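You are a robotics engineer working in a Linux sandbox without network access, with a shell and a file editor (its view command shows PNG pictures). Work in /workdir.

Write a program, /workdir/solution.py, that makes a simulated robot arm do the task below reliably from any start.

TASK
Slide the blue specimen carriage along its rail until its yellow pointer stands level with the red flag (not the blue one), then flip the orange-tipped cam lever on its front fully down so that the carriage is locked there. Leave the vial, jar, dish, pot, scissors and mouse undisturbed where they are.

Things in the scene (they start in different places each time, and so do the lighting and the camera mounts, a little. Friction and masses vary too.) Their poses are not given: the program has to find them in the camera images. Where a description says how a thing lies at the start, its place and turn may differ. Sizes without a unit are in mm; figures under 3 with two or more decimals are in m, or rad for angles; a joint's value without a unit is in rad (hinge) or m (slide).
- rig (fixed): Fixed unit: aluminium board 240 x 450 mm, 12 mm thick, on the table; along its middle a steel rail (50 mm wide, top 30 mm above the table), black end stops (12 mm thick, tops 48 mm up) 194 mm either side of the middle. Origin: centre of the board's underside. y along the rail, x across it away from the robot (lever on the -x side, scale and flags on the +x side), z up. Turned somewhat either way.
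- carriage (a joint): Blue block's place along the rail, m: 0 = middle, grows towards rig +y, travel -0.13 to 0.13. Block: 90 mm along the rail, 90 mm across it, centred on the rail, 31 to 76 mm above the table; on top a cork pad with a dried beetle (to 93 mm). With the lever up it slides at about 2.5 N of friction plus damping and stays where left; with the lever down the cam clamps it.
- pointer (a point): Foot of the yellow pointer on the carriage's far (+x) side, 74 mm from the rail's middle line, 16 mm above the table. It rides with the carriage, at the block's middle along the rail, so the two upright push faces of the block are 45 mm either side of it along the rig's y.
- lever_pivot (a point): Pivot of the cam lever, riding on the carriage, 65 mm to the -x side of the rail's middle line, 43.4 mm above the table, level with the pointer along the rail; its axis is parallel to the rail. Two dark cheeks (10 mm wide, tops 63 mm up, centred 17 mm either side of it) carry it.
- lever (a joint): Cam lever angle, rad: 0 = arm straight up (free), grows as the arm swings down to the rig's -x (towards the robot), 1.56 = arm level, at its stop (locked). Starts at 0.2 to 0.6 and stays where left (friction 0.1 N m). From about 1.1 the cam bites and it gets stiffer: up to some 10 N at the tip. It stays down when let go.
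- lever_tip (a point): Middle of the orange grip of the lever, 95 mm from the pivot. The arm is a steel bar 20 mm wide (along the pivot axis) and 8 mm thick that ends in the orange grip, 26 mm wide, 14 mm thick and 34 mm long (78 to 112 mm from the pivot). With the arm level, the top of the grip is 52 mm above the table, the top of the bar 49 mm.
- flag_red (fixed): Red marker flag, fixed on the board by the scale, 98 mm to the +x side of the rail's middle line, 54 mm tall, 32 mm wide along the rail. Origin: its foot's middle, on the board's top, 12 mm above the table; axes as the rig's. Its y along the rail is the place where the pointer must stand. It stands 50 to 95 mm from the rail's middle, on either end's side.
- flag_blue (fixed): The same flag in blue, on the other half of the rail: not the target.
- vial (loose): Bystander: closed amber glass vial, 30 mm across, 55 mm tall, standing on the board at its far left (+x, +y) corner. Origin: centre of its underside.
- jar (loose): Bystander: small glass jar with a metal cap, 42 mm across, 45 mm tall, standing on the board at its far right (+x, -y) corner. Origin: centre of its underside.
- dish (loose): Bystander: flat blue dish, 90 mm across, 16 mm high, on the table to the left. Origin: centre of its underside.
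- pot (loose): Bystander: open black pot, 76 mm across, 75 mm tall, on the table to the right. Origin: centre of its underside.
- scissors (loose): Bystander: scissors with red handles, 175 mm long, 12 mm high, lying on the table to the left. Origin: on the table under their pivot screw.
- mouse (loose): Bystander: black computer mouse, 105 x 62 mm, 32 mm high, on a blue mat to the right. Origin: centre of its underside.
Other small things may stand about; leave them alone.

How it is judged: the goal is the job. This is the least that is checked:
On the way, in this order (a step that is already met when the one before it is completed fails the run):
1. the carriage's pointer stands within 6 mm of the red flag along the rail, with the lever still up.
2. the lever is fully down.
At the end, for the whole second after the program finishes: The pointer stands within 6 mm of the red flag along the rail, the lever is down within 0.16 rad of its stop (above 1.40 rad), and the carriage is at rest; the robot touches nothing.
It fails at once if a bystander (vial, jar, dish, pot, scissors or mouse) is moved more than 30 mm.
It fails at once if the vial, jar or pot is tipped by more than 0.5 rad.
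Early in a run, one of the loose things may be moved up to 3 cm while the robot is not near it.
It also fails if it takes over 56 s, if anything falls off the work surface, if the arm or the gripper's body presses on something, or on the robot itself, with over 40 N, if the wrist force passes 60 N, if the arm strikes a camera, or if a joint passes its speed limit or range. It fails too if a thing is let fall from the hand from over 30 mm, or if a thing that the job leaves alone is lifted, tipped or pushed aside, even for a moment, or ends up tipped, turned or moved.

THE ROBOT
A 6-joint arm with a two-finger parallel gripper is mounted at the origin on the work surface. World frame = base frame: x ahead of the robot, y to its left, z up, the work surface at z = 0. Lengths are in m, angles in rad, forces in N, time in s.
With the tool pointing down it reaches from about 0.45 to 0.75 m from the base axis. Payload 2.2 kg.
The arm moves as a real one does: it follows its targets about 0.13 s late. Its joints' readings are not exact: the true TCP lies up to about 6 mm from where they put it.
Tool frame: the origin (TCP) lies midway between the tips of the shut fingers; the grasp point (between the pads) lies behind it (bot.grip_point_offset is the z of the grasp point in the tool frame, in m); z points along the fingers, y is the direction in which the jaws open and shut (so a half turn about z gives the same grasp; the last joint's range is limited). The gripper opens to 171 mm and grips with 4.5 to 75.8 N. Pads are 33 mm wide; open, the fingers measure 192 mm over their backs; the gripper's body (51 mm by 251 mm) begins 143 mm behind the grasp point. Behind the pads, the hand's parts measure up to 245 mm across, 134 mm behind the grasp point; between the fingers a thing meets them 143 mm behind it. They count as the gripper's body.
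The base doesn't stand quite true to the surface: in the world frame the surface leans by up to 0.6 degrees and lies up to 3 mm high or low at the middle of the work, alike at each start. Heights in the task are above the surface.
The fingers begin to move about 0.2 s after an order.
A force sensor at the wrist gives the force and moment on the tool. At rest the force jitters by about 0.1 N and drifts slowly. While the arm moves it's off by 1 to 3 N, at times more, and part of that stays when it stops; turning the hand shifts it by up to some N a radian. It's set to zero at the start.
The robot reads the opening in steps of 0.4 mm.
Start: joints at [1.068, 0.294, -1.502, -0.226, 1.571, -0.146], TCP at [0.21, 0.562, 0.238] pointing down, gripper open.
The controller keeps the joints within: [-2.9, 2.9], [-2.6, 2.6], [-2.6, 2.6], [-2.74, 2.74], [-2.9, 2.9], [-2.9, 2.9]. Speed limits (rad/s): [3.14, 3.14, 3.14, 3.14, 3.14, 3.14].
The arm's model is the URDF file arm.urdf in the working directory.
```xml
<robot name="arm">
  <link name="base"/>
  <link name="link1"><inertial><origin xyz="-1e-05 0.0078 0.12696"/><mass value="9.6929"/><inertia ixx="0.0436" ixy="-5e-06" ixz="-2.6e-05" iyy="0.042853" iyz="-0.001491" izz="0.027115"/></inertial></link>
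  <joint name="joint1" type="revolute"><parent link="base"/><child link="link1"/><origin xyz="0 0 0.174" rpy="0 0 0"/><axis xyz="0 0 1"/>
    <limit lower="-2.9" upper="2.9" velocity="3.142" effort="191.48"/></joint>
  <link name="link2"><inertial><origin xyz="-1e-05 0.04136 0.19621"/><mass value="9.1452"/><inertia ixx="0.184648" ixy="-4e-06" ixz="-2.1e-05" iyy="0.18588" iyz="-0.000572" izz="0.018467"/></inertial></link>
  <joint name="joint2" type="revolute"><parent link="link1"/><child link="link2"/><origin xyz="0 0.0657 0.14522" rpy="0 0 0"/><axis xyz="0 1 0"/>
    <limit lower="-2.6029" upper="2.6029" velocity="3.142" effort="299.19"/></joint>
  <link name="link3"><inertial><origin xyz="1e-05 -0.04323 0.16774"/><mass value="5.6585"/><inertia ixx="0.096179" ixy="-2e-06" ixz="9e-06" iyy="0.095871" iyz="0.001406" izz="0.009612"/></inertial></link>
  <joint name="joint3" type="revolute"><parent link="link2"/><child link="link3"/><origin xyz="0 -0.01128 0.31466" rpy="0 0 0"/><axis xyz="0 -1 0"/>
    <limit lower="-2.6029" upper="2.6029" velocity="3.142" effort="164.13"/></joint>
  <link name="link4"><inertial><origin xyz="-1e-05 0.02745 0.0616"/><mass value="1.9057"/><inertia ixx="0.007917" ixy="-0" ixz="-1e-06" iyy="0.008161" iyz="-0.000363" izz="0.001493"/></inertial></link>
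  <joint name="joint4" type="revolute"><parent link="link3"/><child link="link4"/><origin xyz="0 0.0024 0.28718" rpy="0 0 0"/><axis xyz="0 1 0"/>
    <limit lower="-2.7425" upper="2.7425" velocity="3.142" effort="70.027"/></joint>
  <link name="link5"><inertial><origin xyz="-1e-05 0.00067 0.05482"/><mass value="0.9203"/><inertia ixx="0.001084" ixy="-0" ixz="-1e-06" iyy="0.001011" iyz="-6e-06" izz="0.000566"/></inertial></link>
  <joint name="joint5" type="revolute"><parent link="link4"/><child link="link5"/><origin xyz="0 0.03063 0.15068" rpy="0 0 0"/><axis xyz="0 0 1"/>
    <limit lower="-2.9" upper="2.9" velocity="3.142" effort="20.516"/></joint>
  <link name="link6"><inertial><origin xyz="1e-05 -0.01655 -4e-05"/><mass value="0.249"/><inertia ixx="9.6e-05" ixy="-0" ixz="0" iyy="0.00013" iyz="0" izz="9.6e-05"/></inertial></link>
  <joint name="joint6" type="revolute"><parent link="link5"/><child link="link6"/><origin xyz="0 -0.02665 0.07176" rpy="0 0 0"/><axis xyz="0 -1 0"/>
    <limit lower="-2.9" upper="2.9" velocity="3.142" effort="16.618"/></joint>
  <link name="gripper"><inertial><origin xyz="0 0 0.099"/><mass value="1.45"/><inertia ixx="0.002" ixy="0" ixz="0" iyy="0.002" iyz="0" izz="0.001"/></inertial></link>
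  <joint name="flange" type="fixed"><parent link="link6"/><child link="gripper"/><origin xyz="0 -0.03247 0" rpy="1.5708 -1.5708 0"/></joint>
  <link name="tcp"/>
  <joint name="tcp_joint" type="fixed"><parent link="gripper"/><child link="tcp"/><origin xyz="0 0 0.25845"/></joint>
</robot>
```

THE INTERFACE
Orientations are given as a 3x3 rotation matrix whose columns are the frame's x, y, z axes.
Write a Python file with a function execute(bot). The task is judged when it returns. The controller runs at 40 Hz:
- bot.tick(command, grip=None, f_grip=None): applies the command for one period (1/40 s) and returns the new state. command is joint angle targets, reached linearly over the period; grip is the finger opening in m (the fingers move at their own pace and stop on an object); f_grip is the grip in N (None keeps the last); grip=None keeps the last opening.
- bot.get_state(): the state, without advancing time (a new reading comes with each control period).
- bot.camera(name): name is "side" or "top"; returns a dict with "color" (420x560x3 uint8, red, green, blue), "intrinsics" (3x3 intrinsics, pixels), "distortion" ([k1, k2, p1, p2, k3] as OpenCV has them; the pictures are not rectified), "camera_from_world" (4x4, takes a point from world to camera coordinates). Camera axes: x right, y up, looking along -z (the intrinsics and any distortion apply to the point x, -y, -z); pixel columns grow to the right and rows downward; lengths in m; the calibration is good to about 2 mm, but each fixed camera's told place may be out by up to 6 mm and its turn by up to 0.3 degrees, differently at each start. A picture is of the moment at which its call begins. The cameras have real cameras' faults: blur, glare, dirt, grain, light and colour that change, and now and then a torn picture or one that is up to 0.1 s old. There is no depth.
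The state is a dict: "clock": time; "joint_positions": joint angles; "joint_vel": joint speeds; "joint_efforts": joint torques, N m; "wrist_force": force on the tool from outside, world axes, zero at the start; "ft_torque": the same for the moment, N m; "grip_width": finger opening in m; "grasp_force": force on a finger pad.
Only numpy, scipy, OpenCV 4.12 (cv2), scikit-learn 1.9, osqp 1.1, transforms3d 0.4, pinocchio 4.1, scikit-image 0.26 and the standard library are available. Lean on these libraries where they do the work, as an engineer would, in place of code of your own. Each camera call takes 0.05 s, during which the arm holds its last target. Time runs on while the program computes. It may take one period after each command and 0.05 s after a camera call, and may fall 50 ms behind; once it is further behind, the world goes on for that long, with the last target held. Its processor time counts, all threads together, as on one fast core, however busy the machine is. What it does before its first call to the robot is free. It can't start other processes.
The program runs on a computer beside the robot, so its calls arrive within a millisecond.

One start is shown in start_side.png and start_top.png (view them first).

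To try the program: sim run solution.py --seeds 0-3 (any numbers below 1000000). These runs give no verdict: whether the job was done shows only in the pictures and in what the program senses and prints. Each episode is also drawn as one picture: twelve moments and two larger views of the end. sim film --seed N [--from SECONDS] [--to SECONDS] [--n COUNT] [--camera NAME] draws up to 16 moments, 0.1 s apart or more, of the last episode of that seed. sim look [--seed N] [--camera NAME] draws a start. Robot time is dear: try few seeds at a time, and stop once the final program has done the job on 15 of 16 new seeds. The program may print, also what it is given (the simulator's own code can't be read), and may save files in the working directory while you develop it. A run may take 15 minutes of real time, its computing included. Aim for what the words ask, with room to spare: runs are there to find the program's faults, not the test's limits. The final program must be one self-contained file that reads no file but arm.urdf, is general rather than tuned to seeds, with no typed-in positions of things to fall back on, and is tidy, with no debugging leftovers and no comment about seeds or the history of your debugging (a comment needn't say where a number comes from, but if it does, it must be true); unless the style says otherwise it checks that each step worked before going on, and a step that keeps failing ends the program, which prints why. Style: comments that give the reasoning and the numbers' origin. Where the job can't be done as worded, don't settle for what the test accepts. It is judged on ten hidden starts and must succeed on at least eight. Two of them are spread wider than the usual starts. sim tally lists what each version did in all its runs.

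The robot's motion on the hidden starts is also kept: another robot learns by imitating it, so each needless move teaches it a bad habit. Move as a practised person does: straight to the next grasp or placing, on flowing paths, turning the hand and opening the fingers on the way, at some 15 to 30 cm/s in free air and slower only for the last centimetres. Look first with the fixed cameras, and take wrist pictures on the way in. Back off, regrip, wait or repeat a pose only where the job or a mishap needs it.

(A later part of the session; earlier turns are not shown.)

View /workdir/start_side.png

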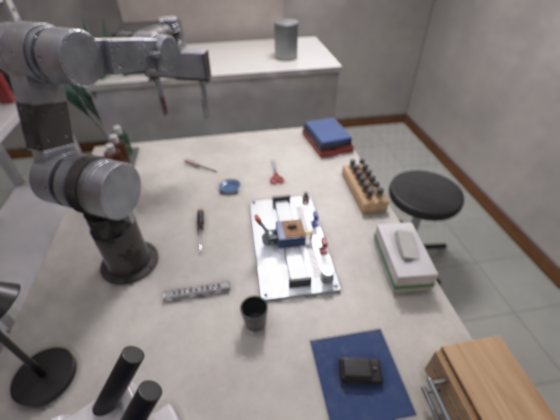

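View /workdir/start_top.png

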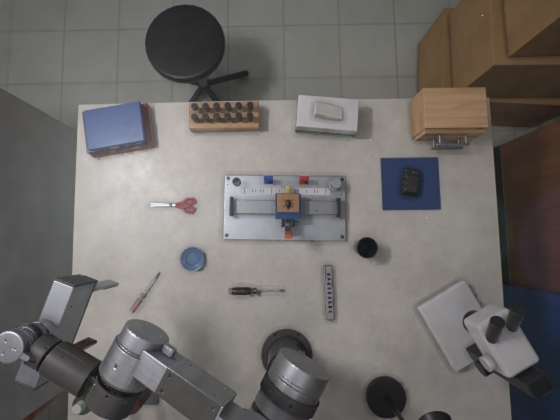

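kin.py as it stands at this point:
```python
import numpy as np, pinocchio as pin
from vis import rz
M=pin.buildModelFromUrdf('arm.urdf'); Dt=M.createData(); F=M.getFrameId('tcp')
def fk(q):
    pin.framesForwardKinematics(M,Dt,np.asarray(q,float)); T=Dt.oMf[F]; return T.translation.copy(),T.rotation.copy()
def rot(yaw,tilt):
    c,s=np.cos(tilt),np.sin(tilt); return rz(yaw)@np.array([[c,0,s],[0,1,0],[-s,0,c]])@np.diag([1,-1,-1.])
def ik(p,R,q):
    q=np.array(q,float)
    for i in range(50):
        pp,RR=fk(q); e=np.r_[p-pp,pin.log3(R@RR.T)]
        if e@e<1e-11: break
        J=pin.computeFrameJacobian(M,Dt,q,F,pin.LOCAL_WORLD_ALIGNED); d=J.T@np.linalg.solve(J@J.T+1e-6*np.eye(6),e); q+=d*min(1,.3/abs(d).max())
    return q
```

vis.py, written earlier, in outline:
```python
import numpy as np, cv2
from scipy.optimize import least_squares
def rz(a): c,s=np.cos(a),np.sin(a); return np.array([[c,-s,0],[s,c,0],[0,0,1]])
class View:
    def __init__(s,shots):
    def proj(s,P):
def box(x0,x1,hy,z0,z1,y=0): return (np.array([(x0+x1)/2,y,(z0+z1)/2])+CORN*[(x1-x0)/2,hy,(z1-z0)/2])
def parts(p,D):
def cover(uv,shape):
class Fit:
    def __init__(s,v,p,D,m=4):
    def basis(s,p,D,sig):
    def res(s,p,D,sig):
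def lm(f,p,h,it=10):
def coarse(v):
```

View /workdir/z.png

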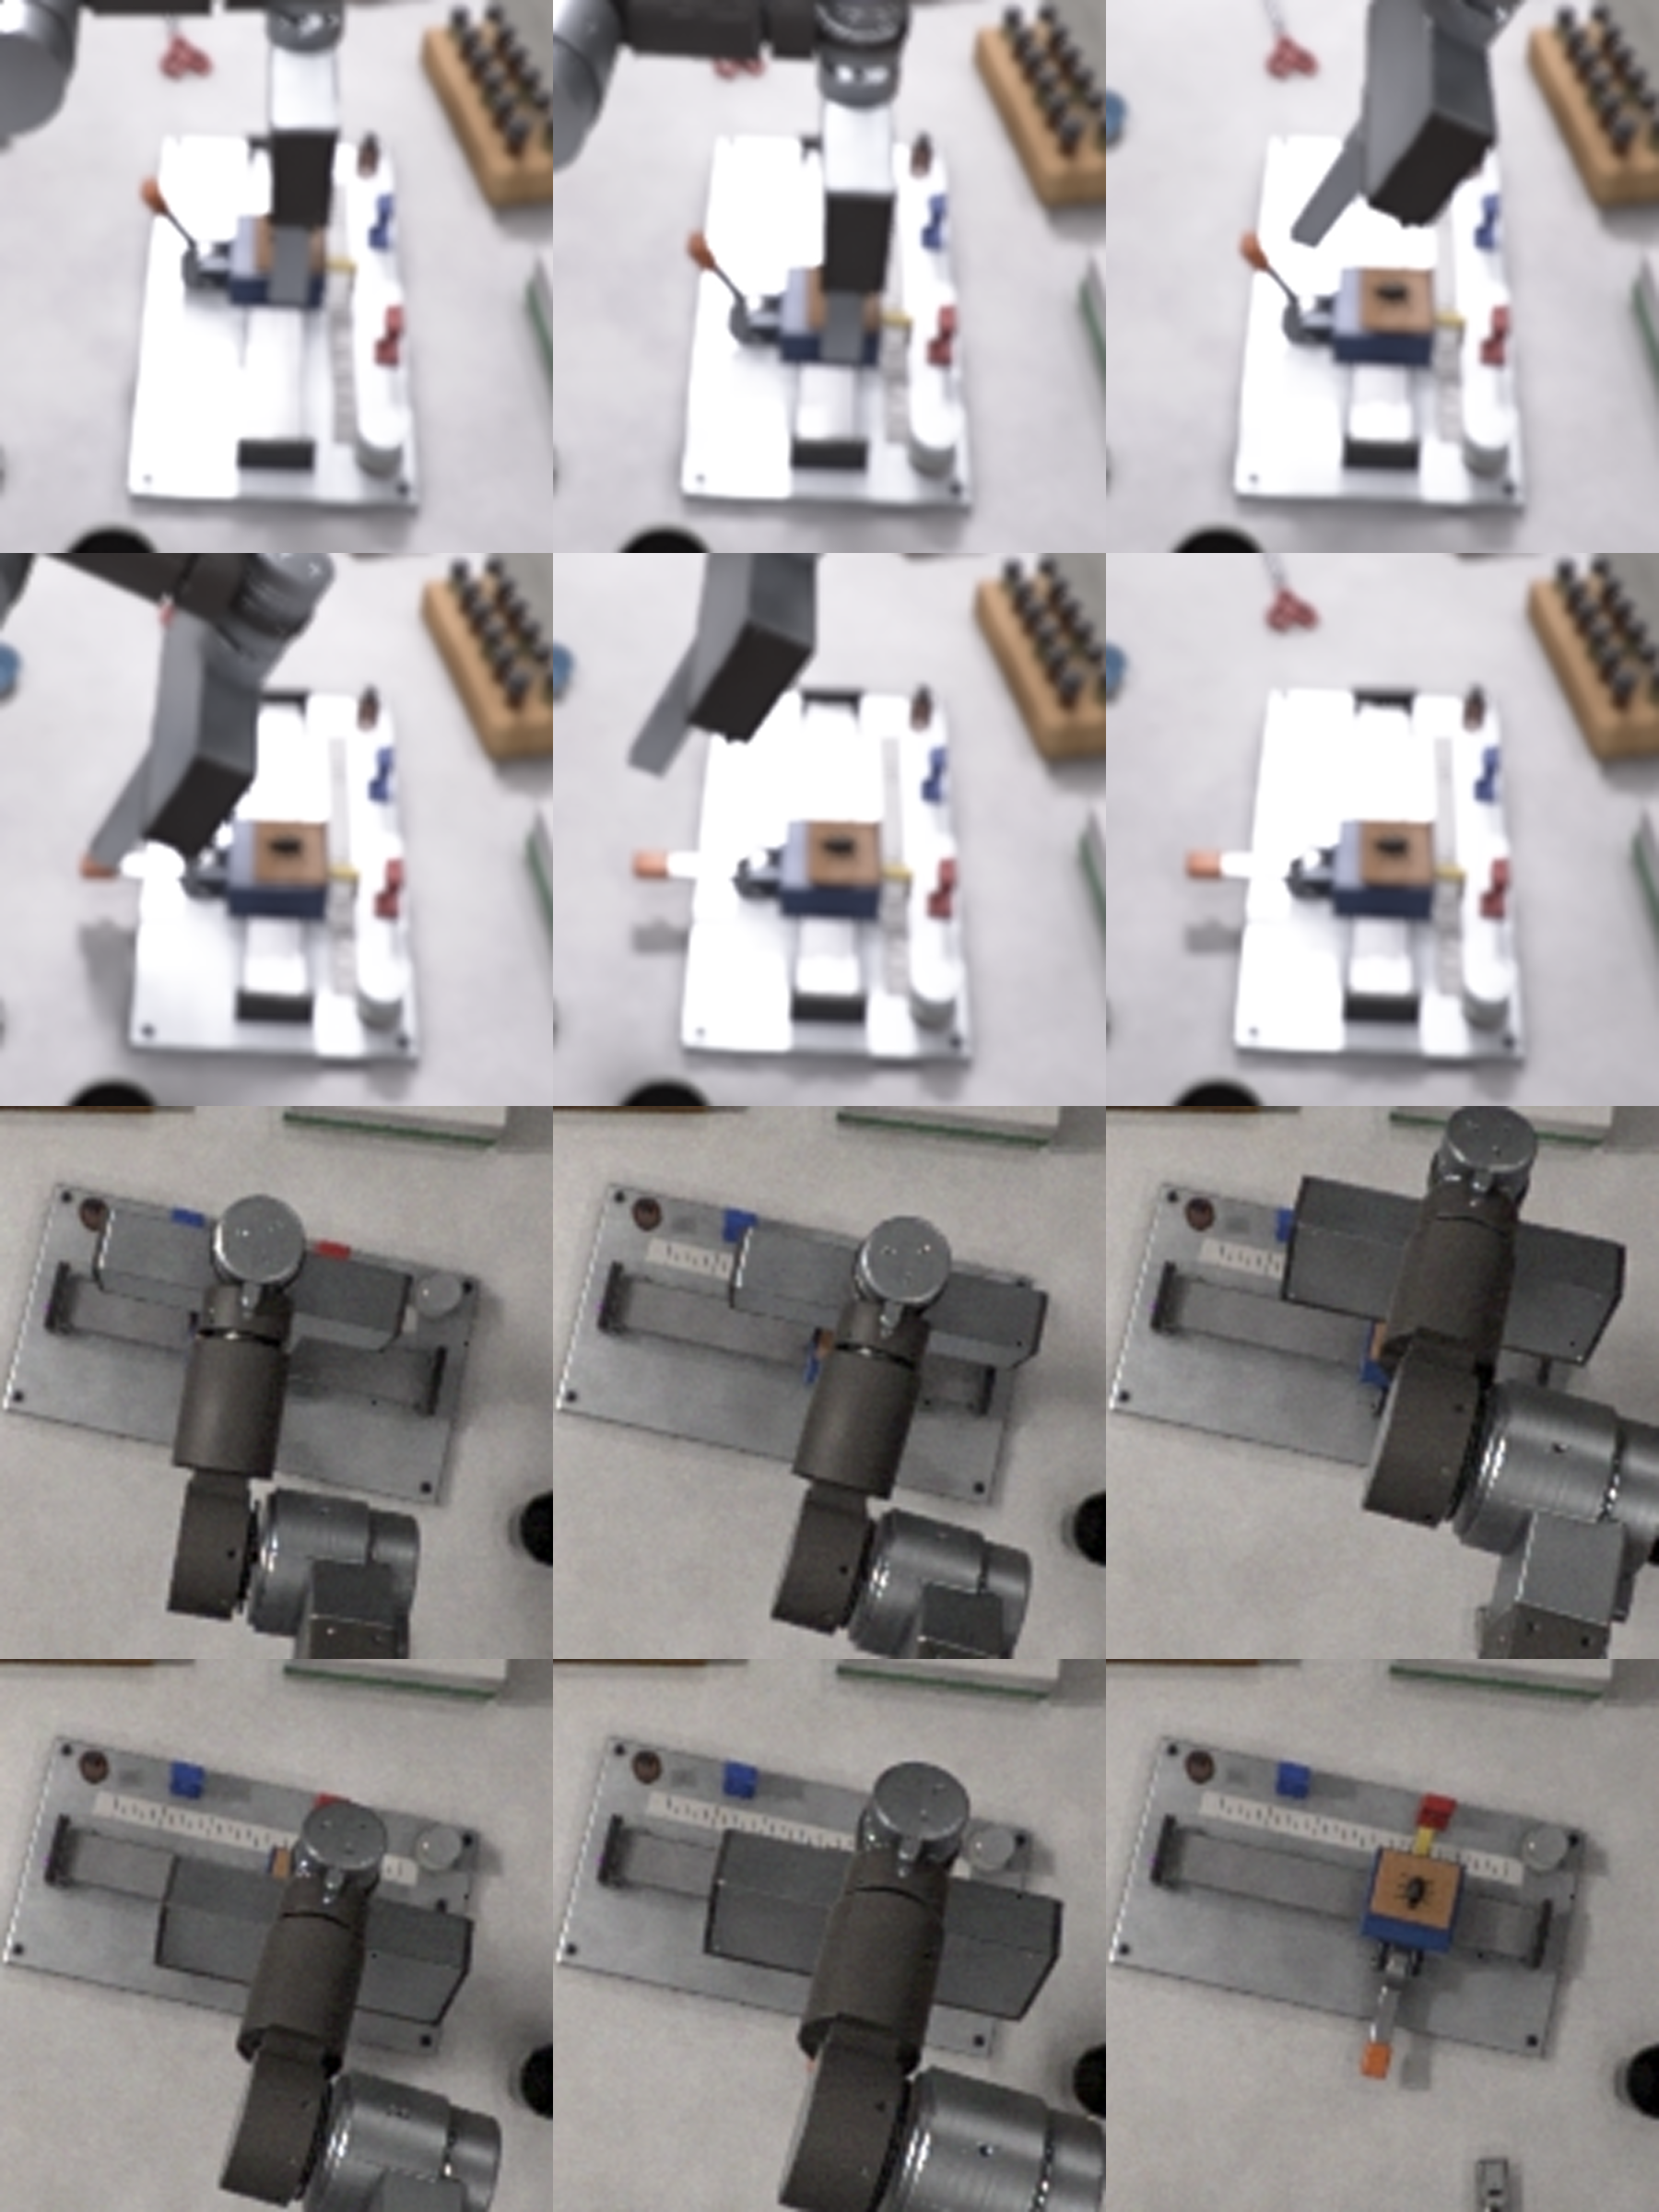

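```bash
cd /workdir; cat > an2.py <<'E'
import pickle,sys,cv2
from kin import *
from vis import *
DIM.update(pickle.load(open('dim.pkl','rb')))
np.set_printoptions(precision=1,suppress=True,linewidth=200)
R,p,L,I=pickle.load(open(sys.argv[1],'rb')); Q=rz(p[2])
for i,(tag,w,q,s) in enumerate(L):
    if 8.6<s['clock']<8.95 or 5.48<s['clock']<5.72 or 6.8<s['clock']<7.05:
        P=fk(s['joint_positions'])[0]; o=np.r_[p[:2],0]
        print(tag,'%.3f'%s['clock'],(P-o)@Q*1e3,s['wrist_force']@Q,'%.1f %.1f'%(s['grip_width']*1e3,s['grasp_force']),(s['joint_positions']-q)*1e3,s['joint_efforts'])
def mv(p0,s,th):
    q=p0.copy(); q[:2]+=rz(q[2])[:2,1]*s; q[3:5]-=s; q[5]=th; return q
for k,c,s,th in (('grip',1,0,p[5]),('slid',1,p[3],p[5]),('lever',1,p[3],p[5]),('up',1,p[3],1.56),('end',1,p[3],1.56),('end',0,p[3],1.56)):
    v=View(I[k][('top','side')[c]]); x=[s,th]
    for rep in range(2):
        F=Fit(v,mv(R[c],*x),DIM); x,r=lm(lambda x:F.res(mv(R[c],*x),DIM,R[c][6]),x,[3e-4,6e-3])
    print(k,c,'%.1f'%(x[0]*1e3),'%.2f'%x[1],R[c][3]*1e3)
E
python3 an2.py logs/e1_596.pkl
```

```text
close 5.483 [ 0. -0. 50.] [-0.4 -0.2  0.1] 110.2 0.0 [-0.  -0.1  0.   0.  -0.   0. ] [  1.7 -44.8  19.4  -7.6   0.1   0.1]
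close 5.508 [ 0. -0. 50.] [-0.4 -0.6  0.2] 106.9 0.0 [-0. -0.  0. -0. -0. -0.] [  1.7 -44.7  19.3  -7.6   0.2   0.2]
close 5.533 [ 0.  -0.2 50. ] [-0.7  2.5 -0.2] 103.7 3.3 [ 0.  -0.   0.   0.  -0.8  0.1] [  1.6 -44.7  19.4  -7.6   0.2   0.2]
close 5.558 [ 0.  -1.3 49.9] [-0.3 -6.1 -0.3] 100.4 0.8 [-0.2  0.  -0.1  0.1 -3.6 -0.1] [  1.7 -44.8  19.5  -7.6   0.9   0.2]
close 5.583 [ 0.1 -1.8 49.9] [-1.1 -5.6  1. ] 97.6 0.4 [-0.9  0.1 -0.1  0.  -3.9  0.3] [  1.6 -45.1  19.6  -7.6   1.    0.1]
close 5.608 [ 0.1 -2.1 49.9] [-0.5 -6.8 -0.2] 94.3 0.7 [-1.2 -0.  -0.1  0.2 -4.4  0.4] [  2.3 -44.8  19.5  -7.6   1.1  -0.1]
close 5.633 [ 0.1 -2.  49.9] [-0.6 -6.6  0.8] 91.1 0.8 [-0.9  0.  -0.2  0.  -4.5  0.3] [  1.9 -44.9  19.5  -7.6   1.1   0.1]
close 5.658 [ 0.1 -1.1 50. ] [ 0.2 -0.1 -0.8] 90.0 9.3 [-0.4  0.1  0.  -0.  -2.8  0.8] [  1.9 -44.9  19.5  -7.6   0.9   0. ]
close 5.683 [ 0.1 -1.  50. ] [ 2.1 -3.3 -2. ] 90.0 10.0 [ 0.1  0.1  0.  -0.2 -3.3  1.3] [  1.5 -45.   19.5  -7.5   1.1  -0.1]
close 5.708 [ 0.1 -0.9 50. ] [ 1.4 -0.9 -1.4] 90.0 9.9 [-0.1  0.1 -0.  -0.3 -2.6  1.1] [  1.5 -45.3  19.5  -7.4   1.   -0. ]
slide 6.808 [ 0.1 -0.5 50.1] [-1.  -3.1  2.3] 90.0 9.9 [ 4.1  1.1  2.1  0.8 -0.5  5.4] [ -1.5 -47.4  18.7  -7.6   1.7  -0.4]
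slide 6.833 [ 0.1 -0.4 50.1] [-1.3 -2.5  2.1] 90.0 9.9 [5.9 1.6 3.  1.1 0.1 7.1] [ -2.2 -48.9  18.5  -7.5   1.5  -0.4]
slide 6.858 [ 0.1 -0.4 50. ] [-1.1 -1.6  2.6] 90.0 10.0 [7.9 2.2 3.9 1.3 1.1 8.9] [ -2.8 -50.8  18.2  -7.4   1.3  -0.5]
slide 6.883 [ 0.1 -0.4 50. ] [ 0.1 -0.2  1.6] 90.0 10.0 [10.1  3.   5.   1.5  2.6 10.8] [ -3.6 -52.8  17.8  -7.2   0.9  -0.5]
slide 6.908 [ 0.1 -0.4 49.9] [1.5 1.8 0. ] 90.0 10.0 [12.5  3.8  6.   1.6  4.7 13. ] [ -4.5 -53.9  17.4  -7.1   0.4  -0.6]
slide 6.933 [ 0.1 -0.5 49.8] [ 3.5  4.1 -1.3] 90.0 10.0 [15.1  4.7  7.1  1.7  6.8 15.3] [ -5.8 -54.8  17.1  -6.7  -0.2  -0.7]
slide 6.958 [ 0.1 -1.4 49.8] [ 4.2  5.2 -2.3] 90.0 10.0 [17.6  5.3  8.   1.9  7.6 17.6] [ -7.2 -55.4  16.8  -6.6  -0.4  -0.8]
slide 6.983 [ 0.1 -2.9 49.8] [ 4.3  4.2 -2.1] 90.0 10.0 [19.7  5.7  8.7  2.2  7.5 19.7] [ -7.6 -54.8  16.9  -6.6  -0.4  -0.8]
slide 7.008 [ 0.1 -4.8 49.8] [ 3.2  4.2 -1. ] 90.0 10.0 [21.2  5.9  9.3  2.6  7.5 21.3] [ -6.6 -53.9  17.2  -6.7  -0.5  -0.8]
slide 7.033 [ 0.1 -7.  49.8] [ 2.4  3.8 -1.1] 90.0 10.0 [22.5  6.1  9.7  3.   7.4 22.5] [ -5.6 -53.2  17.3  -6.8  -0.5  -0.8]
open 8.608 [ -0.  -68.4  50. ] [ 1.5  1.8 -0.8] 90.0 10.1 [ 0.  -0.   0.   0.  -0.1 -0.1] [ -2.5 -51.4  18.4  -7.4  -1.9  -0.6]
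open 8.633 [ -0.  -68.4  50. ] [ 1.4  1.9 -0.7] 90.0 10.1 [ 0.  -0.  -0.   0.  -0.  -0.1] [ -2.6 -51.3  18.5  -7.3  -1.9  -0.6]
open 8.658 [ -0.  -68.4  50. ] [ 1.5  1.9 -0.7] 90.0 10.1 [ 0.  -0.  -0.   0.  -0.1 -0.1] [ -2.5 -51.4  18.4  -7.3  -1.9  -0.7]
open 8.683 [ -0.  -68.4  50. ] [ 1.6  2.  -0.7] 90.0 10.1 [ 0.  -0.  -0.   0.  -0.1 -0.1] [ -2.5 -51.4  18.5  -7.4  -1.9  -0.7]
open 8.708 [  0.1 -69.2  50.1] [1.  0.6 0.1] 91.1 1.6 [ 0.3 -0.1  0.1 -0.2 -2.8 -1.9] [ -2.6 -51.4  18.5  -7.1  -1.4  -0.2]
open 8.733 [  0.1 -70.1  50.3] [ 0.8  0.4 -0.1] 92.9 0.2 [ 0.3 -0.3  0.1 -0.3 -5.9 -2.9] [ -2.7 -50.7  18.4  -7.1  -0.3  -0.1]
open 8.758 [ -0.1 -71.1  50.2] [-0.3 -0.9 -0.1] 95.0 0.0 [-0.2 -0.3 -0.1 -0.1 -8.2 -2.9] [ -2.4 -49.9  18.5  -7.1  -0.   -0.1]
open 8.783 [ -0.2 -71.7  50. ] [-0.2 -1.4 -0.4] 97.9 0.0 [-0.7 -0.2 -0.2  0.1 -9.  -2.9] [ -0.8 -50.6  18.7  -7.1   0.   -0.2]
open 8.808 [ -0.4 -71.8  49.8] [ 0.1 -1.8 -0.4] 100.8 0.0 [-0.9 -0.  -0.4  0.2 -9.1 -2.9] [ -0.  -50.7  19.1  -7.2  -0.2  -0.1]
open 8.833 [ -0.5 -71.7  49.7] [-0.4 -1.  -0.3] 103.7 0.0 [-0.8 -0.  -0.6  0.2 -8.9 -2.9] [ -0.7 -50.8  19.5  -7.2  -0.1  -0.1]
open 8.858 [ -0.5 -71.6  49.8] [-0.4 -0.5 -0.1] 106.9 0.0 [-0.6 -0.1 -0.6  0.1 -8.8 -2.9] [ -1.4 -50.7  19.6  -7.1  -0.1  -0.1]
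open 8.883 [ -0.4 -71.5  49.9] [-0.2 -0.1  0. ] 109.8 0.0 [-0.5 -0.2 -0.5  0.  -8.7 -2.9] [ -1.4 -50.7  19.2  -7.2  -0.1  -0. ]
open 8.908 [ -0.3 -71.6  50. ] [-0.1 -0.3  0.2] 112.0 0.0 [-0.6 -0.3 -0.5 -0.  -8.8 -2.9] [ -1.4 -50.7  19.3  -7.1  -0.1  -0.1]
open 8.933 [ -0.3 -71.7  50. ] [ 0.1 -0.6  0. ] 113.4 0.0 [-0.8 -0.2 -0.4  0.  -8.9 -2.9] [ -1.4 -50.7  19.2  -7.1  -0.1  -0.2]
grip 1 8.1 0.59 -68.78573445893234
slid 1 -60.9 0.58 -68.78573445893234
lever 1 -63.2 0.57 -68.78573445893234
up 1 -63.9 1.54 -68.78573445893234
end 1 -63.8 1.54 -68.78573445893234
end 0 -62.6 1.64 -68.22891276708494
```

```bash
cd /workdir; python3 - <<'E'
import pickle,glob,cv2,numpy as np
np.set_printoptions(precision=1,suppress=True,linewidth=200)
sets=[(f,pickle.load(open(f,'rb'))) for f in sorted(glob.glob('data/s*.pkl'))]+list(pickle.load(open('logs/e1_596.pkl','rb'))[3].items())
for f,d in sets:
    o=[]
    for n in('top','side'):
        g=[cv2.GaussianBlur(x['color'].astype(np.float32).mean(2),(0,0),1) for x in d[n]]; m=np.median(g,0)
        o+=[np.abs(x-m*x.mean()/m.mean()).mean(1).max() for x in g]+[np.ptp([x.mean() for x in g])]
    print(f,np.array(o))
E
```

```text
data/s000.pkl [0.1 0.2 0.2 0.  0.2 0.1 0.2 0. ]
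data/s001.pkl [0.1 0.2 0.2 0.  4.7 2.8 4.9 0.4]
data/s002.pkl [4.6 2.3 4.4 0.2 0.6 0.2 0.4 0. ]
data/s003.pkl [0.7 0.5 0.7 0.  0.3 0.3 0.3 0. ]
data/s004.pkl [7.4 3.9 6.9 0.4 5.3 3.6 6.1 0.4]
data/s005.pkl [0.1 0.2 0.2 0.  0.9 0.8 0.9 0. ]
data/s006.pkl [ 6.6  3.3  6.6  0.4 12.   6.9 12.1  0.7]
data/s007.pkl [1.1 0.5 1.  0.  3.7 2.2 4.1 0.4]
data/s008.pkl [ 9.6  5.3 10.1  0.6  0.2  0.2  0.2  0. ]
data/s009.pkl [3.2 2.8 3.2 0.1 1.8 1.  1.9 0.3]
data/s010.pkl [ 0.4  0.4  0.4  0.  12.6  6.9 12.   0.9]
data/s011.pkl [31.3 19.2 32.8  1.7 36.2 23.2 35.3  2.7]
data/s012.pkl [ 0.4  0.5  0.8  0.  17.2  8.9 15.9  2.4]
data/s013.pkl [1.3 1.2 1.2 0.2 0.3 0.2 0.3 0.1]
data/s014.pkl [23.9 12.5 23.2  0.8  2.2  1.3  2.   0.6]
data/s015.pkl [0.4 0.5 0.3 0.  3.8 2.  3.8 0.2]
data/s016.pkl [1.5 1.7 1.2 0.2 0.3 0.3 0.3 0. ]
data/s017.pkl [6.3 3.5 6.6 0.3 3.2 2.3 3.8 0.3]
data/s018.pkl [0.7 0.6 0.6 0.  1.  0.6 0.5 0. ]
data/s019.pkl [0.1 0.1 0.1 0.  0.2 0.1 0.1 0. ]
start [3.  6.  4.3 0.1 0.4 0.5 0.3 0.1]
grip [4.7 5.7 2.8 0.2 0.3 0.6 0.4 0. ]
slid [4.6 5.8 3.  0.2 0.3 0.5 0.6 0. ]
lever [4.7 5.9 3.4 0.2 0.3 0.5 0.4 0. ]
pressed [4.6 5.6 3.3 0.3 0.3 0.6 0.4 0. ]
up [2.8 5.8 4.4 0.2 0.4 0.5 0.3 0. ]
end [4.4 5.1 3.6 0.1 0.3 0.5 0.4 0.1]
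```

```bash
cd /workdir; cat > solution.py <<'E'
"""Slide the specimen carriage to the red flag and lock it with its cam lever.

A box model of the rig's coloured parts is fitted to both cameras' pictures. The hand then
pinches the block by its push faces, slides it, lets go, shuts its fingers on the way up and
sweeps the lever down with their tips until it feels the stop.

Cameras and arm together may misplace the rig by over 10 mm, and the pinch drags the block by
that much. So the slide is never aimed at a place in the world: it is a distance, measured in
the pictures once the block is in the hand. The arm hides the rig from the top camera, so all
later looks use the side camera.

Rig frame: the task's rig axes, with the origin on the table under the block as first seen.
"""
from itertools import product

import cv2
import numpy as np
import pinocchio as pin
from scipy.optimize import least_squares

cv2.setNumThreads(1)

# From the task's description (m, rad, s).
PERIOD = 1 / 40
ARM_LAG = 0.13
BLOCK_LENGTH = 0.090
PIVOT_X, PIVOT_Z = -0.065, 0.0434
GRIP_RADIUS, GRIP_HALF_THICKNESS = 0.095, 0.007
LEVER_STOP = 1.56
FLAG_X = 0.098
POINTER_TOLERANCE = 0.006

# Sliding.
APPROACH_OPENING = 0.135  # 22 mm of room at each face, for the cameras' and the arm's errors
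RELEASE_OPENING = 0.108   # by then the hand is centred on the block, so 9 mm will do
PINCH_Z = 0.052           # fingertips midway between the rail's top (30 mm) and the block's (76)
PINCH_FORCE = 5.0         # a firmer pinch winds up the soft wrist, which springs on letting go
POINTER_AIM = 0.0025      # slide again beyond this; the side camera is good to about 1 mm
BUMP_FORCE = 12.0         # well above the wrist sensor's 1 to 3 N error in motion

# Locking.
LEVER_TILT = 0.45         # upright, the hand would fold the elbow past its limit at the lever's end
TIP_HALF_WIDTH = 0.012    # the 33 mm fingers taper towards their tips
STOP_FORCES = (17.0, 25.0)  # the cam takes up to some 10 N; a second try presses harder
LEVER_DOWN = 1.45         # the task's 1.40 rad, plus the error of the camera's reading


class StepFailed(Exception):
    """A step could not be done; the message says why."""


def rot_y(angle):
    return pin.rpy.rpyToMatrix(0.0, angle, 0.0)


def rot_z(angle):
    return pin.rpy.rpyToMatrix(0.0, 0.0, angle)


# ---------------------------------------------------------------------------------- seeing

# A scene is a vector: the block's first place in the world, the rail's turn, the places of the
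# flags and of the block along the rail, the lever's angle, and the camera's blur in pixels.
X, Y, YAW, RED, BLUE, SLIDE, LEVER, BLUR = range(8)
SCENE_SCALE = np.array([0.003, 0.003, 0.03, 0.003, 0.003, 0.003, 0.04, 0.3])  # about a pixel each


def box(x0, x1, half_y, z0, z1):
    """Corners, in m, of a box given in mm."""
    return np.array(list(product((x0, x1), (-half_y, half_y), (z0, z1)))) / 1000


# The coloured parts, in the order in which they cover each other, with the scene entry that
# moves each. Sizes that the task leaves out were fitted to pictures from both cameras.
FLAG_FOOT, FLAG_HEAD = box(86, 110, 15, 12, 20), box(94, 107, 16, 53, 66)
PARTS = {
    "red foot": (RED, FLAG_FOOT),
    "red head": (RED, FLAG_HEAD),
    "blue foot": (BLUE, FLAG_FOOT),
    "blue head": (BLUE, FLAG_HEAD),
    "needle": (SLIDE, box(71, 77, 4, 16, 47)),
    "pointer": (SLIDE, box(45, 75, 6.5, 47, 53)),
    "block sides": (SLIDE, box(-45, 45, 45, 31, 76)),
    "block top": (SLIDE, box(-45, 45, 45, 76, 76)),
    "cork": (SLIDE, box(-24, 42.5, 40, 76, 80)),
    "beetle": (SLIDE, box(-9, 18, 9, 86, 86)),
    "grip": (LEVER, box(-7, 7, 13, 78, 112)),
}
# Directions of the parts' colours in the (red - green, yellow - blue) plane.
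REDNESS, BLUENESS, ORANGENESS = np.array([[1.0, -0.3], [0.0, -1.0], [0.7, 0.7]])
# Fingers and gripper body in the tool frame, 10 mm oversize for the arm's error.
HAND = (box(-27, 27, 75, -155, 10), box(-36, 36, 135, -260, -135))


def to_world(scene, points):
    return points @ rot_z(scene[YAW]).T + [scene[X], scene[Y], 0.0]


def part_corners(scene):
    corners = []
    for joint, points in PARTS.values():
        if joint == LEVER:
            corners.append(points @ rot_y(-scene[LEVER]).T + [PIVOT_X, scene[SLIDE], PIVOT_Z])
        else:
            corners.append(points + [0.0, scene[joint], 0.0])
    return to_world(scene, np.array(corners))


class Picture:
    """A camera's view as colour without brightness: bare metal and shadows come out as zero."""

    def __init__(self, bot, name, frames):
        shots = [bot.camera(name) for _ in range(frames)]  # averaged against grain and flicker
        self.intrinsics = shots[0]["intrinsics"]
        self.distortion = np.asarray(shots[0]["distortion"], float)
        pose = np.diag([1.0, -1.0, -1.0, 1.0]) @ shots[0]["camera_from_world"]  # OpenCV's axes
        self.rvec, self.tvec = pin.log3(pose[:3, :3]), pose[:3, 3].copy()

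        rgb = sum(shot["color"].astype(np.float32) for shot in shots) / frames
        # The grey table fills most of the picture's middle and gives the white balance. All
        # channels are clipped alike, or burnt-out highlights would take on a tint.
        rows, cols = rgb.shape[:2]
        middle = rgb[rows // 4:-rows // 4:4, cols // 4:-cols // 4:4]
        white = np.maximum(np.median(middle, axis=(0, 1)), 1.0)
        red, green, blue = cv2.split(np.minimum(rgb / white, 255 / white.max()))
        self.chroma = cv2.merge([red - green, (red + green) / 2 - blue])

    def project(self, points):
        pixels = cv2.projectPoints(points.reshape(-1, 1, 3), self.rvec, self.tvec,
                                   self.intrinsics, self.distortion)[0]
        return pixels.reshape(points.shape[:-1] + (2,))

    def sample(self, grid):
        """Colours at a two-dimensional grid of world points."""
        return cv2.remap(self.chroma, self.project(grid).astype(np.float32), None, cv2.INTER_LINEAR)


def coverage(pixels, shape):
    """The window around the points' convex hull, and the share of each pixel that it covers."""
    hull = pixels[cv2.convexHull(pixels.astype(np.float32), returnPoints=False)[:, 0]]
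    low = np.clip(hull.min(0).astype(int) - 1, 0, shape[::-1])
    high = np.clip(hull.max(0).astype(int) + 3, low, shape[::-1])
    edges = np.roll(hull, -1, 0) - hull
    edges /= np.hypot(*edges.T)[:, None] + 1e-9
    du = np.arange(low[0], high[0]) - hull[:, :1]
    dv = np.arange(low[1], high[1]) - hull[:, 1:]
    depth = ((edges[:, :1] * dv)[:, :, None] - (edges[:, 1:] * du)[:, None, :]).min(0)
    return np.s_[low[1]:high[1], low[0]:high[0]], np.clip(depth + 0.5, 0, 1)


class Comparison:
    """Compares drawings of the model with the pixels around the parts of a guessed scene.

    Each part's colour is solved for anew, so that only shapes count and not the lighting.
    """

    def __init__(self, picture, scene, margin, hidden_by):
        self.picture = picture
        pixels = picture.project(part_corners(scene))
        self.low = np.maximum(pixels.min((0, 1)).astype(int) - margin - 2, 0)
        high = np.maximum(pixels.max((0, 1)).astype(int) + margin + 3, 0)
        crop = picture.chroma[self.low[1]:high[1], self.low[0]:high[0]]
        if not crop.size:
            raise StepFailed("the rig is outside a camera's picture")
        self.shape = crop.shape[:2]

        zones = np.zeros(self.shape, np.uint8)  # each flag, the carriage, the grip
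        for (joint, _), corners in zip(PARTS.values(), pixels):
            cv2.fillConvexPoly(zones, self.outline(corners), joint)
        zones = cv2.dilate(zones, cv2.getStructuringElement(cv2.MORPH_ELLIPSE, (2 * margin + 1,) * 2))
        for corners in hidden_by:
            cv2.fillConvexPoly(zones, self.outline(picture.project(corners)), 0)
        self.used = zones > 0
        self.observed = crop[self.used].astype(float)
        self.backgrounds = zones[self.used][:, None] == [RED, BLUE, SLIDE, LEVER]

    def outline(self, pixels):
        return cv2.convexHull(np.round(pixels - self.low).astype(np.int32))

    def solve(self, scene):
        """The parts' colours that suit this scene best, and what they leave unexplained."""
        layers = np.zeros(self.shape + (len(PARTS),))
        for index, pixels in enumerate(self.picture.project(part_corners(scene))):
            window, share = coverage(pixels - self.low, self.shape)
            layers[window][..., :index] *= 1 - share[..., None]
            layers[window][..., index] = share
        layers = cv2.GaussianBlur(layers, (9, 9), max(scene[BLUR], 0.5))
        basis = np.hstack([layers[self.used], self.backgrounds])
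        ridge = 0.01 * np.eye(basis.shape[1])  # keeps a hidden part's colour at zero
        colours = np.linalg.solve(basis.T @ basis + ridge, basis.T @ self.observed)
        return dict(zip(PARTS, colours)), (basis @ colours - self.observed).ravel()


def fit_scene(picture, guess, free, starts=({},), hidden_by=()):
    """Refine the free entries of a scene, from the best of the given changes to the guess.

    Returns the scene and its parts' colours.
    """
    def changed(scene, entries, steps):
        scene = scene.copy()
        scene[list(entries)] += list(steps)
        return scene

    wide = Comparison(picture, guess, 7, hidden_by)
    scene = min((changed(guess, start.keys(), start.values()) for start in starts),
                key=lambda candidate: np.sum(wide.solve(candidate)[1] ** 2))
    close, scale = Comparison(picture, scene, 5, hidden_by), SCENE_SCALE[free]
    result = least_squares(lambda step: close.solve(changed(scene, free, step * scale))[1],
                           np.zeros(len(free)), ftol=1e-3, max_nfev=10)
    scene = changed(scene, free, result.x * scale)
    return scene, close.solve(scene)[0]


def rough_scene(picture):
    """Find the carriage anywhere in the arm's reach, then the flags and the lever beside it."""
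    cell, half = 0.005, 16
    xs, ys = np.arange(0.30, 0.90, cell), np.arange(-0.45, 0.45, cell)
    plan = picture.sample(np.stack(np.meshgrid(xs, ys, [0.076], indexing="ij"), -1)[:, :, 0])
    u, v = np.mgrid[-half:half + 1, -half:half + 1] * cell
    best_score, scene = -np.inf, np.zeros(8)
    for yaw in np.arange(-0.8, 0.81, 0.1):
        x, y = np.cos(yaw) * u + np.sin(yaw) * v, np.cos(yaw) * v - np.sin(yaw) * u
        template = np.zeros(u.shape + (2,), np.float32)
        for name, colour in (("block top", (-0.15, -0.4)), ("cork", (0.3, 0.35)), ("pointer", (0.1, 0.6))):
            low, high = PARTS[name][1][[0, -1]]
            template[(low[0] < x) & (x < high[0]) & (abs(y) < high[1])] = colour
        scores = cv2.matchTemplate(plan, cv2.GaussianBlur(template, (0, 0), 0.7), cv2.TM_CCOEFF_NORMED)
        i, j = np.unravel_index(scores.argmax(), scores.shape)
        if scores[i, j] > best_score:
            best_score, scene[[X, Y, YAW]] = scores[i, j], (xs[i + half], ys[j + half], yaw)

    # The flags stand 100 to 190 mm apart on one line; seeking them as a pair keeps out the
    # amber vial and the red scissors.
    across, along = FLAG_X + np.arange(-0.03, 0.031, 0.003), np.arange(-0.24, 0.24, 0.003)
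    strip = np.stack(np.meshgrid(across, along, [0.04], indexing="ij"), -1)[:, :, 0]
    colours = cv2.blur(picture.sample(to_world(scene, strip)), (9, 7))
    pairs = (colours @ REDNESS).max(0)[:, None] + (colours @ BLUENESS).max(0)
    pairs[abs(abs(along[:, None] - along) - 0.145) > 0.06] = -np.inf
    scene[[RED, BLUE]] = along[list(np.unravel_index(pairs.argmax(), pairs.shape))]

    angle, aside = np.meshgrid(np.arange(0, LEVER_STOP, 0.03), np.arange(-0.012, 0.013, 0.004))
    arc = np.dstack([PIVOT_X - GRIP_RADIUS * np.sin(angle), aside, PIVOT_Z + GRIP_RADIUS * np.cos(angle)])
    scene[LEVER] = angle[0, (picture.sample(to_world(scene, arc)) @ ORANGENESS).mean(0).argmax()]
    scene[BLUR] = 1.3
    return scene


def carriage_seen(colours):
    """Whether the fit sits on the real thing: an orange grip and a blue block."""
    return colours["grip"] @ ORANGENESS > 0.08 and colours["block top"] @ BLUENESS > 0.04


def flag_seen(colours):
    return (colours["red head"] + colours["red foot"]) @ REDNESS / 2 > 0.08


def find_rig(bot):
    """The scene as both cameras together see it, and as the side camera alone does."""
    free = [X, Y, YAW, RED, BLUE, LEVER, BLUR]
    # The cameras' mounting errors can put their two answers some 15 mm apart.
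    shifts = [{X: dx, Y: dy} for dx, dy in product((-0.01, 0.0, 0.01), repeat=2)]
    for _ in range(3):
        top_picture, side_picture = Picture(bot, "top", 2), Picture(bot, "side", 2)
        top, top_colours = fit_scene(top_picture, rough_scene(top_picture), free)
        side, side_colours = fit_scene(side_picture, top, free, shifts)
        agree = np.all(abs(top - side)[[X, Y, YAW, RED]] < [0.03, 0.03, 0.05, 0.008])
        if agree and flag_seen(top_colours) and carriage_seen(top_colours) and carriage_seen(side_colours):
            # The side camera looks along the rail, so it measures that direction worse.
            weights = np.full(len(top), 0.4)
            weights[RED] = 0.2
            return top + weights * (side - top), side
    raise StepFailed("the two cameras do not both show the carriage, its lever and the red flag")


def look_at_carriage(bot, arm, side, slide, lever):
    """The carriage's place and the lever's angle, given guesses, with the hand masked out."""
    guess = side.copy()
    guess[[SLIDE, LEVER]] = slide, lever
    position, rotation = arm.forward(arm.state["joint_positions"])
    hand = [corners @ rotation.T + position for corners in HAND]
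    starts = [{SLIDE: shift} for shift in np.arange(-0.016, 0.017, 0.008)]
    for frames in (1, 3, 3):
        scene, colours = fit_scene(Picture(bot, "side", frames), guess, [SLIDE, LEVER], starts, hand)
        if carriage_seen(colours):
            return scene[SLIDE], scene[LEVER]
        starts = [{SLIDE: shift, LEVER: angle - lever} for shift, angle
                  in product(np.arange(-0.03, 0.031, 0.01), np.arange(0.2, 1.61, 0.2))]
    raise StepFailed("the side camera has lost sight of the carriage")


# ---------------------------------------------------------------------------------- moving

class Arm:
    """Moves the hand by poses (x, y, z, yaw, tilt) in the rig frame.

    At zero yaw the jaws open along the rail; tilt turns the fingertips towards the robot.
    """

    def __init__(self, bot, model, scene):
        self.bot, self.model, self.data = bot, model, model.createData()
        self.tcp = model.getFrameId("tcp")
        self.origin, self.axes = to_world(scene, np.zeros(3)), rot_z(scene[YAW])
        self.state = bot.get_state()
        self.joints = np.array(self.state["joint_positions"], float)
        position, rotation = self.forward(self.joints)
        heading = self.axes.T @ rotation[:, 0]
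        self.pose = np.r_[(position - self.origin) @ self.axes, np.arctan2(heading[1], heading[0]), 0.0]

    def forward(self, joints):
        pin.framesForwardKinematics(self.model, self.data, np.asarray(joints, float))
        frame = self.data.oMf[self.tcp]
        return frame.translation.copy(), frame.rotation.copy()

    def inverse(self, pose):
        """Joint angles for a pose, by Newton's method from the last command."""
        goal = self.origin + self.axes @ pose[:3]
        turn = self.axes @ rot_z(pose[3]) @ rot_y(pose[4]) @ np.diag([1.0, -1.0, -1.0])
        joints = self.joints.copy()
        for _ in range(20):
            position, rotation = self.forward(joints)
            error = np.r_[goal - position, pin.log3(turn @ rotation.T)]
            if np.linalg.norm(error) < 1e-5:
                if np.all(abs(joints) < self.model.upperPositionLimit - 0.02):
                    return joints
                break
            jacobian = pin.computeFrameJacobian(self.model, self.data, joints, self.tcp,
                                                pin.LOCAL_WORLD_ALIGNED)
            joints += np.linalg.solve(jacobian, error)
        raise StepFailed("the rig is out of the arm's reach")

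    @property
    def position(self):
        """Where the fingertips are by the joints' readings, which trail the commands."""
        return (self.forward(self.state["joint_positions"])[0] - self.origin) @ self.axes

    @property
    def force(self):
        return self.state["wrist_force"] @ self.axes

    @property
    def opening(self):
        return self.state["grip_width"]

    def step(self, pose, opening=None, grip_force=None):
        self.joints, self.pose = self.inverse(pose), pose
        self.state = self.bot.tick(self.joints, opening, grip_force)

    def wait_until(self, condition, timeout):
        for _ in range(round(timeout / PERIOD)):
            if condition():
                return True
            self.step(self.pose)
        return condition()

    def yield_to_contact(self):
        """Drop the command's lead over the arm, which would otherwise keep building up force."""
        self.step(np.r_[self.position, self.pose[3:]])

    def plan(self, legs, ease=0.4):
        """A pose for each period along (pose, speed) legs.

        Averaging over `ease` seconds rounds off the start, the end, corners and speed changes.
        """
        poses = np.array([self.pose] + [pose for pose, _ in legs])
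        lengths = np.linalg.norm(np.diff(poses[:, :3], axis=0), axis=1)
        times = np.r_[0, np.cumsum(lengths / [speed for _, speed in legs])]
        width = round(ease / PERIOD)
        window = np.hanning(width + 2)[1:-1]
        clock = np.arange(2 - width, np.ceil(times[-1] / PERIOD) + width) * PERIOD
        return np.column_stack([np.convolve(np.interp(clock, times, column), window / window.sum(), "valid")
                                for column in poses.T])


def pose_at(x, y, z, tilt=0.0):
    return np.array([x, y, z, 0.0, tilt])


def bend(start, corner, end, speed):
    """Legs along a quadratic Bezier curve that cuts a corner."""
    return [((1 - t) ** 2 * start + 2 * t * (1 - t) * corner + t ** 2 * end, speed)
            for t in np.linspace(0, 1, 12)]


def rise(arm, height):
    for pose in arm.plan([(arm.pose + [0, 0, height, 0, 0], 0.2)]):
        arm.step(pose)


# ---------------------------------------------------------------------------------- the job

def straddle_block(arm):
    """Swing over the lever (top at most 155 mm up) and come down with a finger at each face."""
    corner = pose_at(0, 0, 0.21)
    entry = corner + (arm.pose - corner) * min(1.0, 0.13 / np.linalg.norm((arm.pose - corner)[:3]))
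    legs = [(entry, 0.29)] + bend(entry, corner, pose_at(0, 0, 0.11), 0.24)
    for opening in (APPROACH_OPENING, 0.171):
        for pose in arm.plan(legs + [(pose_at(0, 0, 0.09), 0.18), (pose_at(0, 0, PINCH_Z), 0.1)], 0.5):
            arm.step(pose, opening, PINCH_FORCE)
            if np.linalg.norm(arm.force) > BUMP_FORCE:
                break
        else:
            return
        # A finger has landed on the block: lift it off, and come down with the jaws wide open.
        arm.yield_to_contact()
        rise(arm, 0.04)
        arm.step(arm.pose, 0.171)
        arm.wait_until(lambda: arm.opening > 0.168, 1.0)
        legs = []
    raise StepFailed("the fingers meet something on the way down to the block")


def pinch_block(arm):
    arm.step(arm.pose, BLOCK_LENGTH - 0.02, PINCH_FORCE)
    if not arm.wait_until(lambda: abs(arm.opening - BLOCK_LENGTH) < 0.002
                          and arm.state["grasp_force"] > PINCH_FORCE / 2, 2.0):
        raise StepFailed(f"the fingers shut to {arm.opening * 1000:.0f} mm, so they do not hold the block")


def slide_to_flag(bot, arm, scene, side):
    """Leave the pointer at the red flag, with the open fingers still either side of the block."""
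    place = 0.0
    for _ in range(3):
        pinch_block(arm)
        place, _ = look_at_carriage(bot, arm, side, place, side[LEVER])
        goal = pose_at(0, arm.position[1] + scene[RED] - place, PINCH_Z)
        for pose in arm.plan([(goal, 0.15)]):
            arm.step(pose)
            if abs(arm.force[1]) > 2 * BUMP_FORCE:
                arm.yield_to_contact()
                raise StepFailed("the carriage is stuck on its rail")
        # The fingers' 0.2 s delay covers the arm's lag, so the order can go out at once.
        arm.step(arm.pose, RELEASE_OPENING)
        if not arm.wait_until(lambda: arm.opening > BLOCK_LENGTH + 0.008, 1.0):
            raise StepFailed("the fingers do not let go of the block")
        place, _ = look_at_carriage(bot, arm, side, scene[RED], side[LEVER])
        if abs(place - scene[RED]) < POINTER_AIM:
            return
    if abs(place - scene[RED]) > POINTER_TOLERANCE - 0.002:
        raise StepFailed(f"the pointer stays {abs(place - scene[RED]) * 1000:.1f} mm from the red flag")


def pose_on_lever(y, angle, gap=0.0):
    """The pose in which the shut fingertips stand `gap` off the grip's upper face.

    The tips touch with their outer edge while the lever is steep and with their inner edge once
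    it is flat, so they move outwards to keep that edge near the grip's middle. They stop doing
    so where the cam bites, since sliding under load would only add friction.
    """
    radius = np.interp(angle, [0.2, 1.1], [GRIP_RADIUS - 0.009, GRIP_RADIUS + 0.007])
    height = GRIP_HALF_THICKNESS + gap + TIP_HALF_WIDTH * abs(np.cos(angle + LEVER_TILT))
    x, _, z = rot_y(-angle) @ [height, 0.0, radius]
    return pose_at(PIVOT_X + x, y, PIVOT_Z + z, LEVER_TILT)


def press_lever(arm, legs, y, angle, stop_force):
    """Run on from `legs` into the lever's arc, press to its stop and lift off.

    Returns whether the stop was felt.
    """
    # The stop's height is uncertain by about 10 mm (0.1 rad) either way and it is hard, some
    # 10 N/mm, so the tips go slowly from before that band to beyond it.
    angles = np.linspace(angle, LEVER_STOP + 0.18, 50)
    speeds = np.interp(angles, [1.1, LEVER_STOP - 0.12], [0.14, 0.025])
    felt = False
    for pose in arm.plan(legs + [(pose_on_lever(y, a), speed) for a, speed in zip(angles, speeds)], 0.3):
        # Ordered at 70 mm, the fingers begin to shut when they are clear of the block.
        arm.step(pose, 0.0 if pose[2] > 0.07 else None, 20.0)
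        felt = arm.force[2] > stop_force or np.linalg.norm(arm.force) > 1.6 * stop_force
        if felt:
            arm.yield_to_contact()
            break
    rise(arm, 0.06)
    return felt


def lock_lever(bot, arm, scene, side):
    y, angle = arm.pose[1], scene[LEVER]  # the pinch has centred the hand on the lever's plane
    lifted, ready = pose_at(0, y, 0.085), pose_on_lever(y, angle, 0.02)
    corner = pose_at(0, y, ready[2] + 0.01, LEVER_TILT / 2)
    # The way over to the lever is paced to last the second that the fingers take to shut.
    legs = [(lifted, 0.16)] + bend(lifted, corner, ready, 0.11)
    for stop_force in STOP_FORCES:
        felt = press_lever(arm, legs, y, angle, stop_force)
        place, angle = look_at_carriage(bot, arm, side, scene[RED], LEVER_STOP)
        if felt and angle > LEVER_DOWN:
            return place, angle
        angle = min(angle, LEVER_STOP - 0.15)
        ready = pose_on_lever(y, angle, 0.02)
        clear_z = max(ready[2], PIVOT_Z + 0.112 * np.cos(angle)) + 0.03  # over the lever's end
        legs = [(pose_at(arm.pose[0], y, clear_z, LEVER_TILT), 0.15),
                (pose_at(ready[0], y, clear_z, LEVER_TILT), 0.15), (ready, 0.15)]
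    raise StepFailed("the lever does not go down to its stop")


def execute(bot):
    model = pin.buildModelFromUrdf("arm.urdf")
    try:
        scene, side = find_rig(bot)
        arm = Arm(bot, model, scene)
        straddle_block(arm)
        slide_to_flag(bot, arm, scene, side)
        place, angle = lock_lever(bot, arm, scene, side)
        error = place - scene[RED]
        if abs(error) > POINTER_TOLERANCE:
            raise StepFailed(f"the carriage is locked {abs(error) * 1000:.1f} mm from the red flag")
        print(f"Locked: pointer {error * 1000:+.1f} mm from the red flag, lever at {angle:.2f} rad.")
    except StepFailed as failure:
        print(f"Stopped: {failure}.")
E
sed -i '/^ARM_LAG/d' solution.py
cat > t2.py <<'E'
import pickle,glob,time,numpy as np,solution as S
np.set_printoptions(precision=1,suppress=True,linewidth=200)
class B:
    def __init__(s,d): s.d=d; s.i=0
    def camera(s,n): s.i+=1; return s.d[n][s.i%len(s.d[n])]
U=np.array([1e3,1e3,57.3,1e3,1e3,1e3,57.3,1]); log=[]
of=S.fit_scene
def ff(*a,**k):
    r=of(*a,**k); log.append(r); return r
S.fit_scene=ff; D=[]
for f in sorted(glob.glob('data/s*.pkl')):
    d=pickle.load(open(f,'rb')); t=time.process_time(); log.clear()
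    try: S.find_rig(B(d))
    except S.StepFailed as e: print(e)
    (a,ca),(b,cb)=log[-2:]; D.append((b-a)*U)
    print(f[6:9],len(log),a*U,(b-a)*U,'%.2fs'%(time.process_time()-t),*['%.2f %.2f %.2f|'%(c['grip']@S.ORANGENESS,c['block top']@S.BLUENESS,(c['red head']+c['red foot'])@S.REDNESS/2) for c in(ca,cb)])
print(np.mean(D,0),np.std(D,0))
E
OMP_NUM_THREADS=1 python3 t2.py
```

```text
000 2 [593.1  64.3 -14.  -64.5  80.3   0.   35.3   1.2] [-7.5 -1.5  0.2 -1.5 -0.6  0.  -2.3  0.3] 0.69s 0.37 0.14 0.48| 0.38 0.39 0.46|
001 2 [541.7 173.1  13.  -94.7  67.6   0.   22.4   1.2] [  4.5 -15.   -0.6  -0.4  -0.1   0.   -1.1   0.4] 0.55s 0.40 0.24 0.48| 0.40 0.28 0.41|
002 2 [595.4  -3.9 -11.7 -67.9  80.2   0.   31.4   1.2] [-1.   4.1 -0.2 -0.7 -0.4  0.   1.7  0.2] 0.51s 0.55 0.29 0.38| 0.27 0.09 0.22|
003 2 [556.5 -48.5   2.4 -97.   62.9   0.   27.8   1.2] [-0.1 -0.4 -0.1 -0.6 -0.3  0.  -0.7  0.2] 0.54s 0.61 0.32 0.43| 0.38 0.27 0.20|
004 2 [614.2 -26.8 -12.1 -75.7  60.9   0.   23.1   1.2] [ 1.1 -0.2  0.5 -2.6 -0.7  0.  -1.1  0.2] 0.46s 0.52 0.34 0.43| 0.41 0.38 0.48|
005 2 [575.5 121.9  -6.7  73.2 -43.8   0.   14.9   1.2] [-0.5  3.6  0.1  1.9  0.7  0.  -0.3  0.2] 0.49s 0.58 0.35 0.46| 0.23 0.34 0.39|
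006 2 [543.7  44.8  -3.6  85.4 -82.2   0.   32.    1.3] [ 5.   7.3 -0.4  0.1 -2.7  0.   0.2  0.3] 0.69s 0.52 0.25 0.44| 0.43 0.28 0.47|
007 2 [574.   78.3  -7.5 -59.3 103.3   0.   30.    1.2] [-2.7  5.7 -0.2  0.3  1.5  0.  -0.7  0.2] 0.56s 0.57 0.29 0.44| 0.42 0.33 0.39|
008 2 [540.2  79.3   8.   61.  -79.9   0.   32.4   1.3] [-2.8 -5.4 -0.3 -1.6 -2.   0.  -1.4  0.3] 0.50s 0.54 0.28 0.42| 0.48 0.30 0.45|
009 2 [527.4  81.5   7.7  77.7 -88.7   0.   15.    1.2] [-12.2   0.3   0.1   0.7  -0.1   0.   -1.    0.3] 0.52s 0.48 0.38 0.39| 0.30 0.29 0.32|
010 2 [542.4 -70.7 -10.1 -44.6  63.5   0.   20.6   1.2] [-1.   9.7  0.3 -1.3 -0.6  0.   0.3  0.3] 0.47s 0.51 0.29 0.43| 0.25 0.22 0.32|
011 2 [566.6  87.8 -13.4 100.5 -58.3   0.   32.5   1.2] [ 8.2  5.3  0.   1.1 -1.8  0.  -0.3  0.4] 0.54s 0.35 0.26 0.31| 0.45 0.41 0.48|
012 2 [526.3 203.5  -9.2 -70.1  45.5   0.   14.    1.2] [-8.7  1.   0.4 -0.5 -0.6  0.   0.5  0.3] 0.50s 0.56 0.28 0.41| 0.61 0.33 0.48|
013 2 [537.7  86.5  -6.7 -45.8  98.7   0.   13.9   1.2] [-7.8 -1.3  0.7 -0.7  0.5  0.  -0.5  0.3] 0.49s 0.50 0.27 0.44| 0.20 0.15 0.30|
014 2 [513.  -95.2  10.3  85.6 -58.4   0.   29.6   1.2] [-0.1 -7.9  0.1 -2.9 -2.7  0.   0.3  0.2] 0.50s 0.49 0.28 0.39| 0.55 0.30 0.46|
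015 2 [512.8  80.4 -12.8  64.8 -42.5   0.   11.8   1.2] [-1.2 -4.  -0.2 -0.1 -0.9  0.   0.1  0.4] 0.51s 0.52 0.23 0.32| 0.43 0.20 0.46|
016 2 [569.1 -49.1  -4.3 -71.4  38.3   0.   33.9   1.2] [ 3.9  2.5  0.6 -1.4 -1.4  0.  -0.3  0.3] 0.56s 0.55 0.36 0.44| 0.59 0.41 0.53|
017 2 [577.5 -33.2  -4.   74.3 -86.3   0.   26.1   1.2] [ 3.8 -6.1  0.1  0.  -1.1  0.  -0.5  0.2] 0.56s 0.51 0.28 0.50| 0.30 0.22 0.38|
018 2 [570.8  78.7 -12.2  87.  -77.3   0.   15.3   1.2] [-0.3  9.  -0.  -1.8 -2.6  0.   1.1  0.3] 0.47s 0.38 0.23 0.37| 0.35 0.23 0.37|
019 2 [608.3  -4.4 -12.5  71.9 -64.1   0.   30.7   1.2] [-1.7 -3.5 -0.3 -0.9 -1.8  0.   0.9  0.3] 0.50s 0.56 0.29 0.38| 0.54 0.34 0.45|
[-1.1  0.2  0.  -0.6 -0.9  0.  -0.3  0.3] [4.9 6.  0.3 1.1 1.1 0.  0.9 0.1]
```

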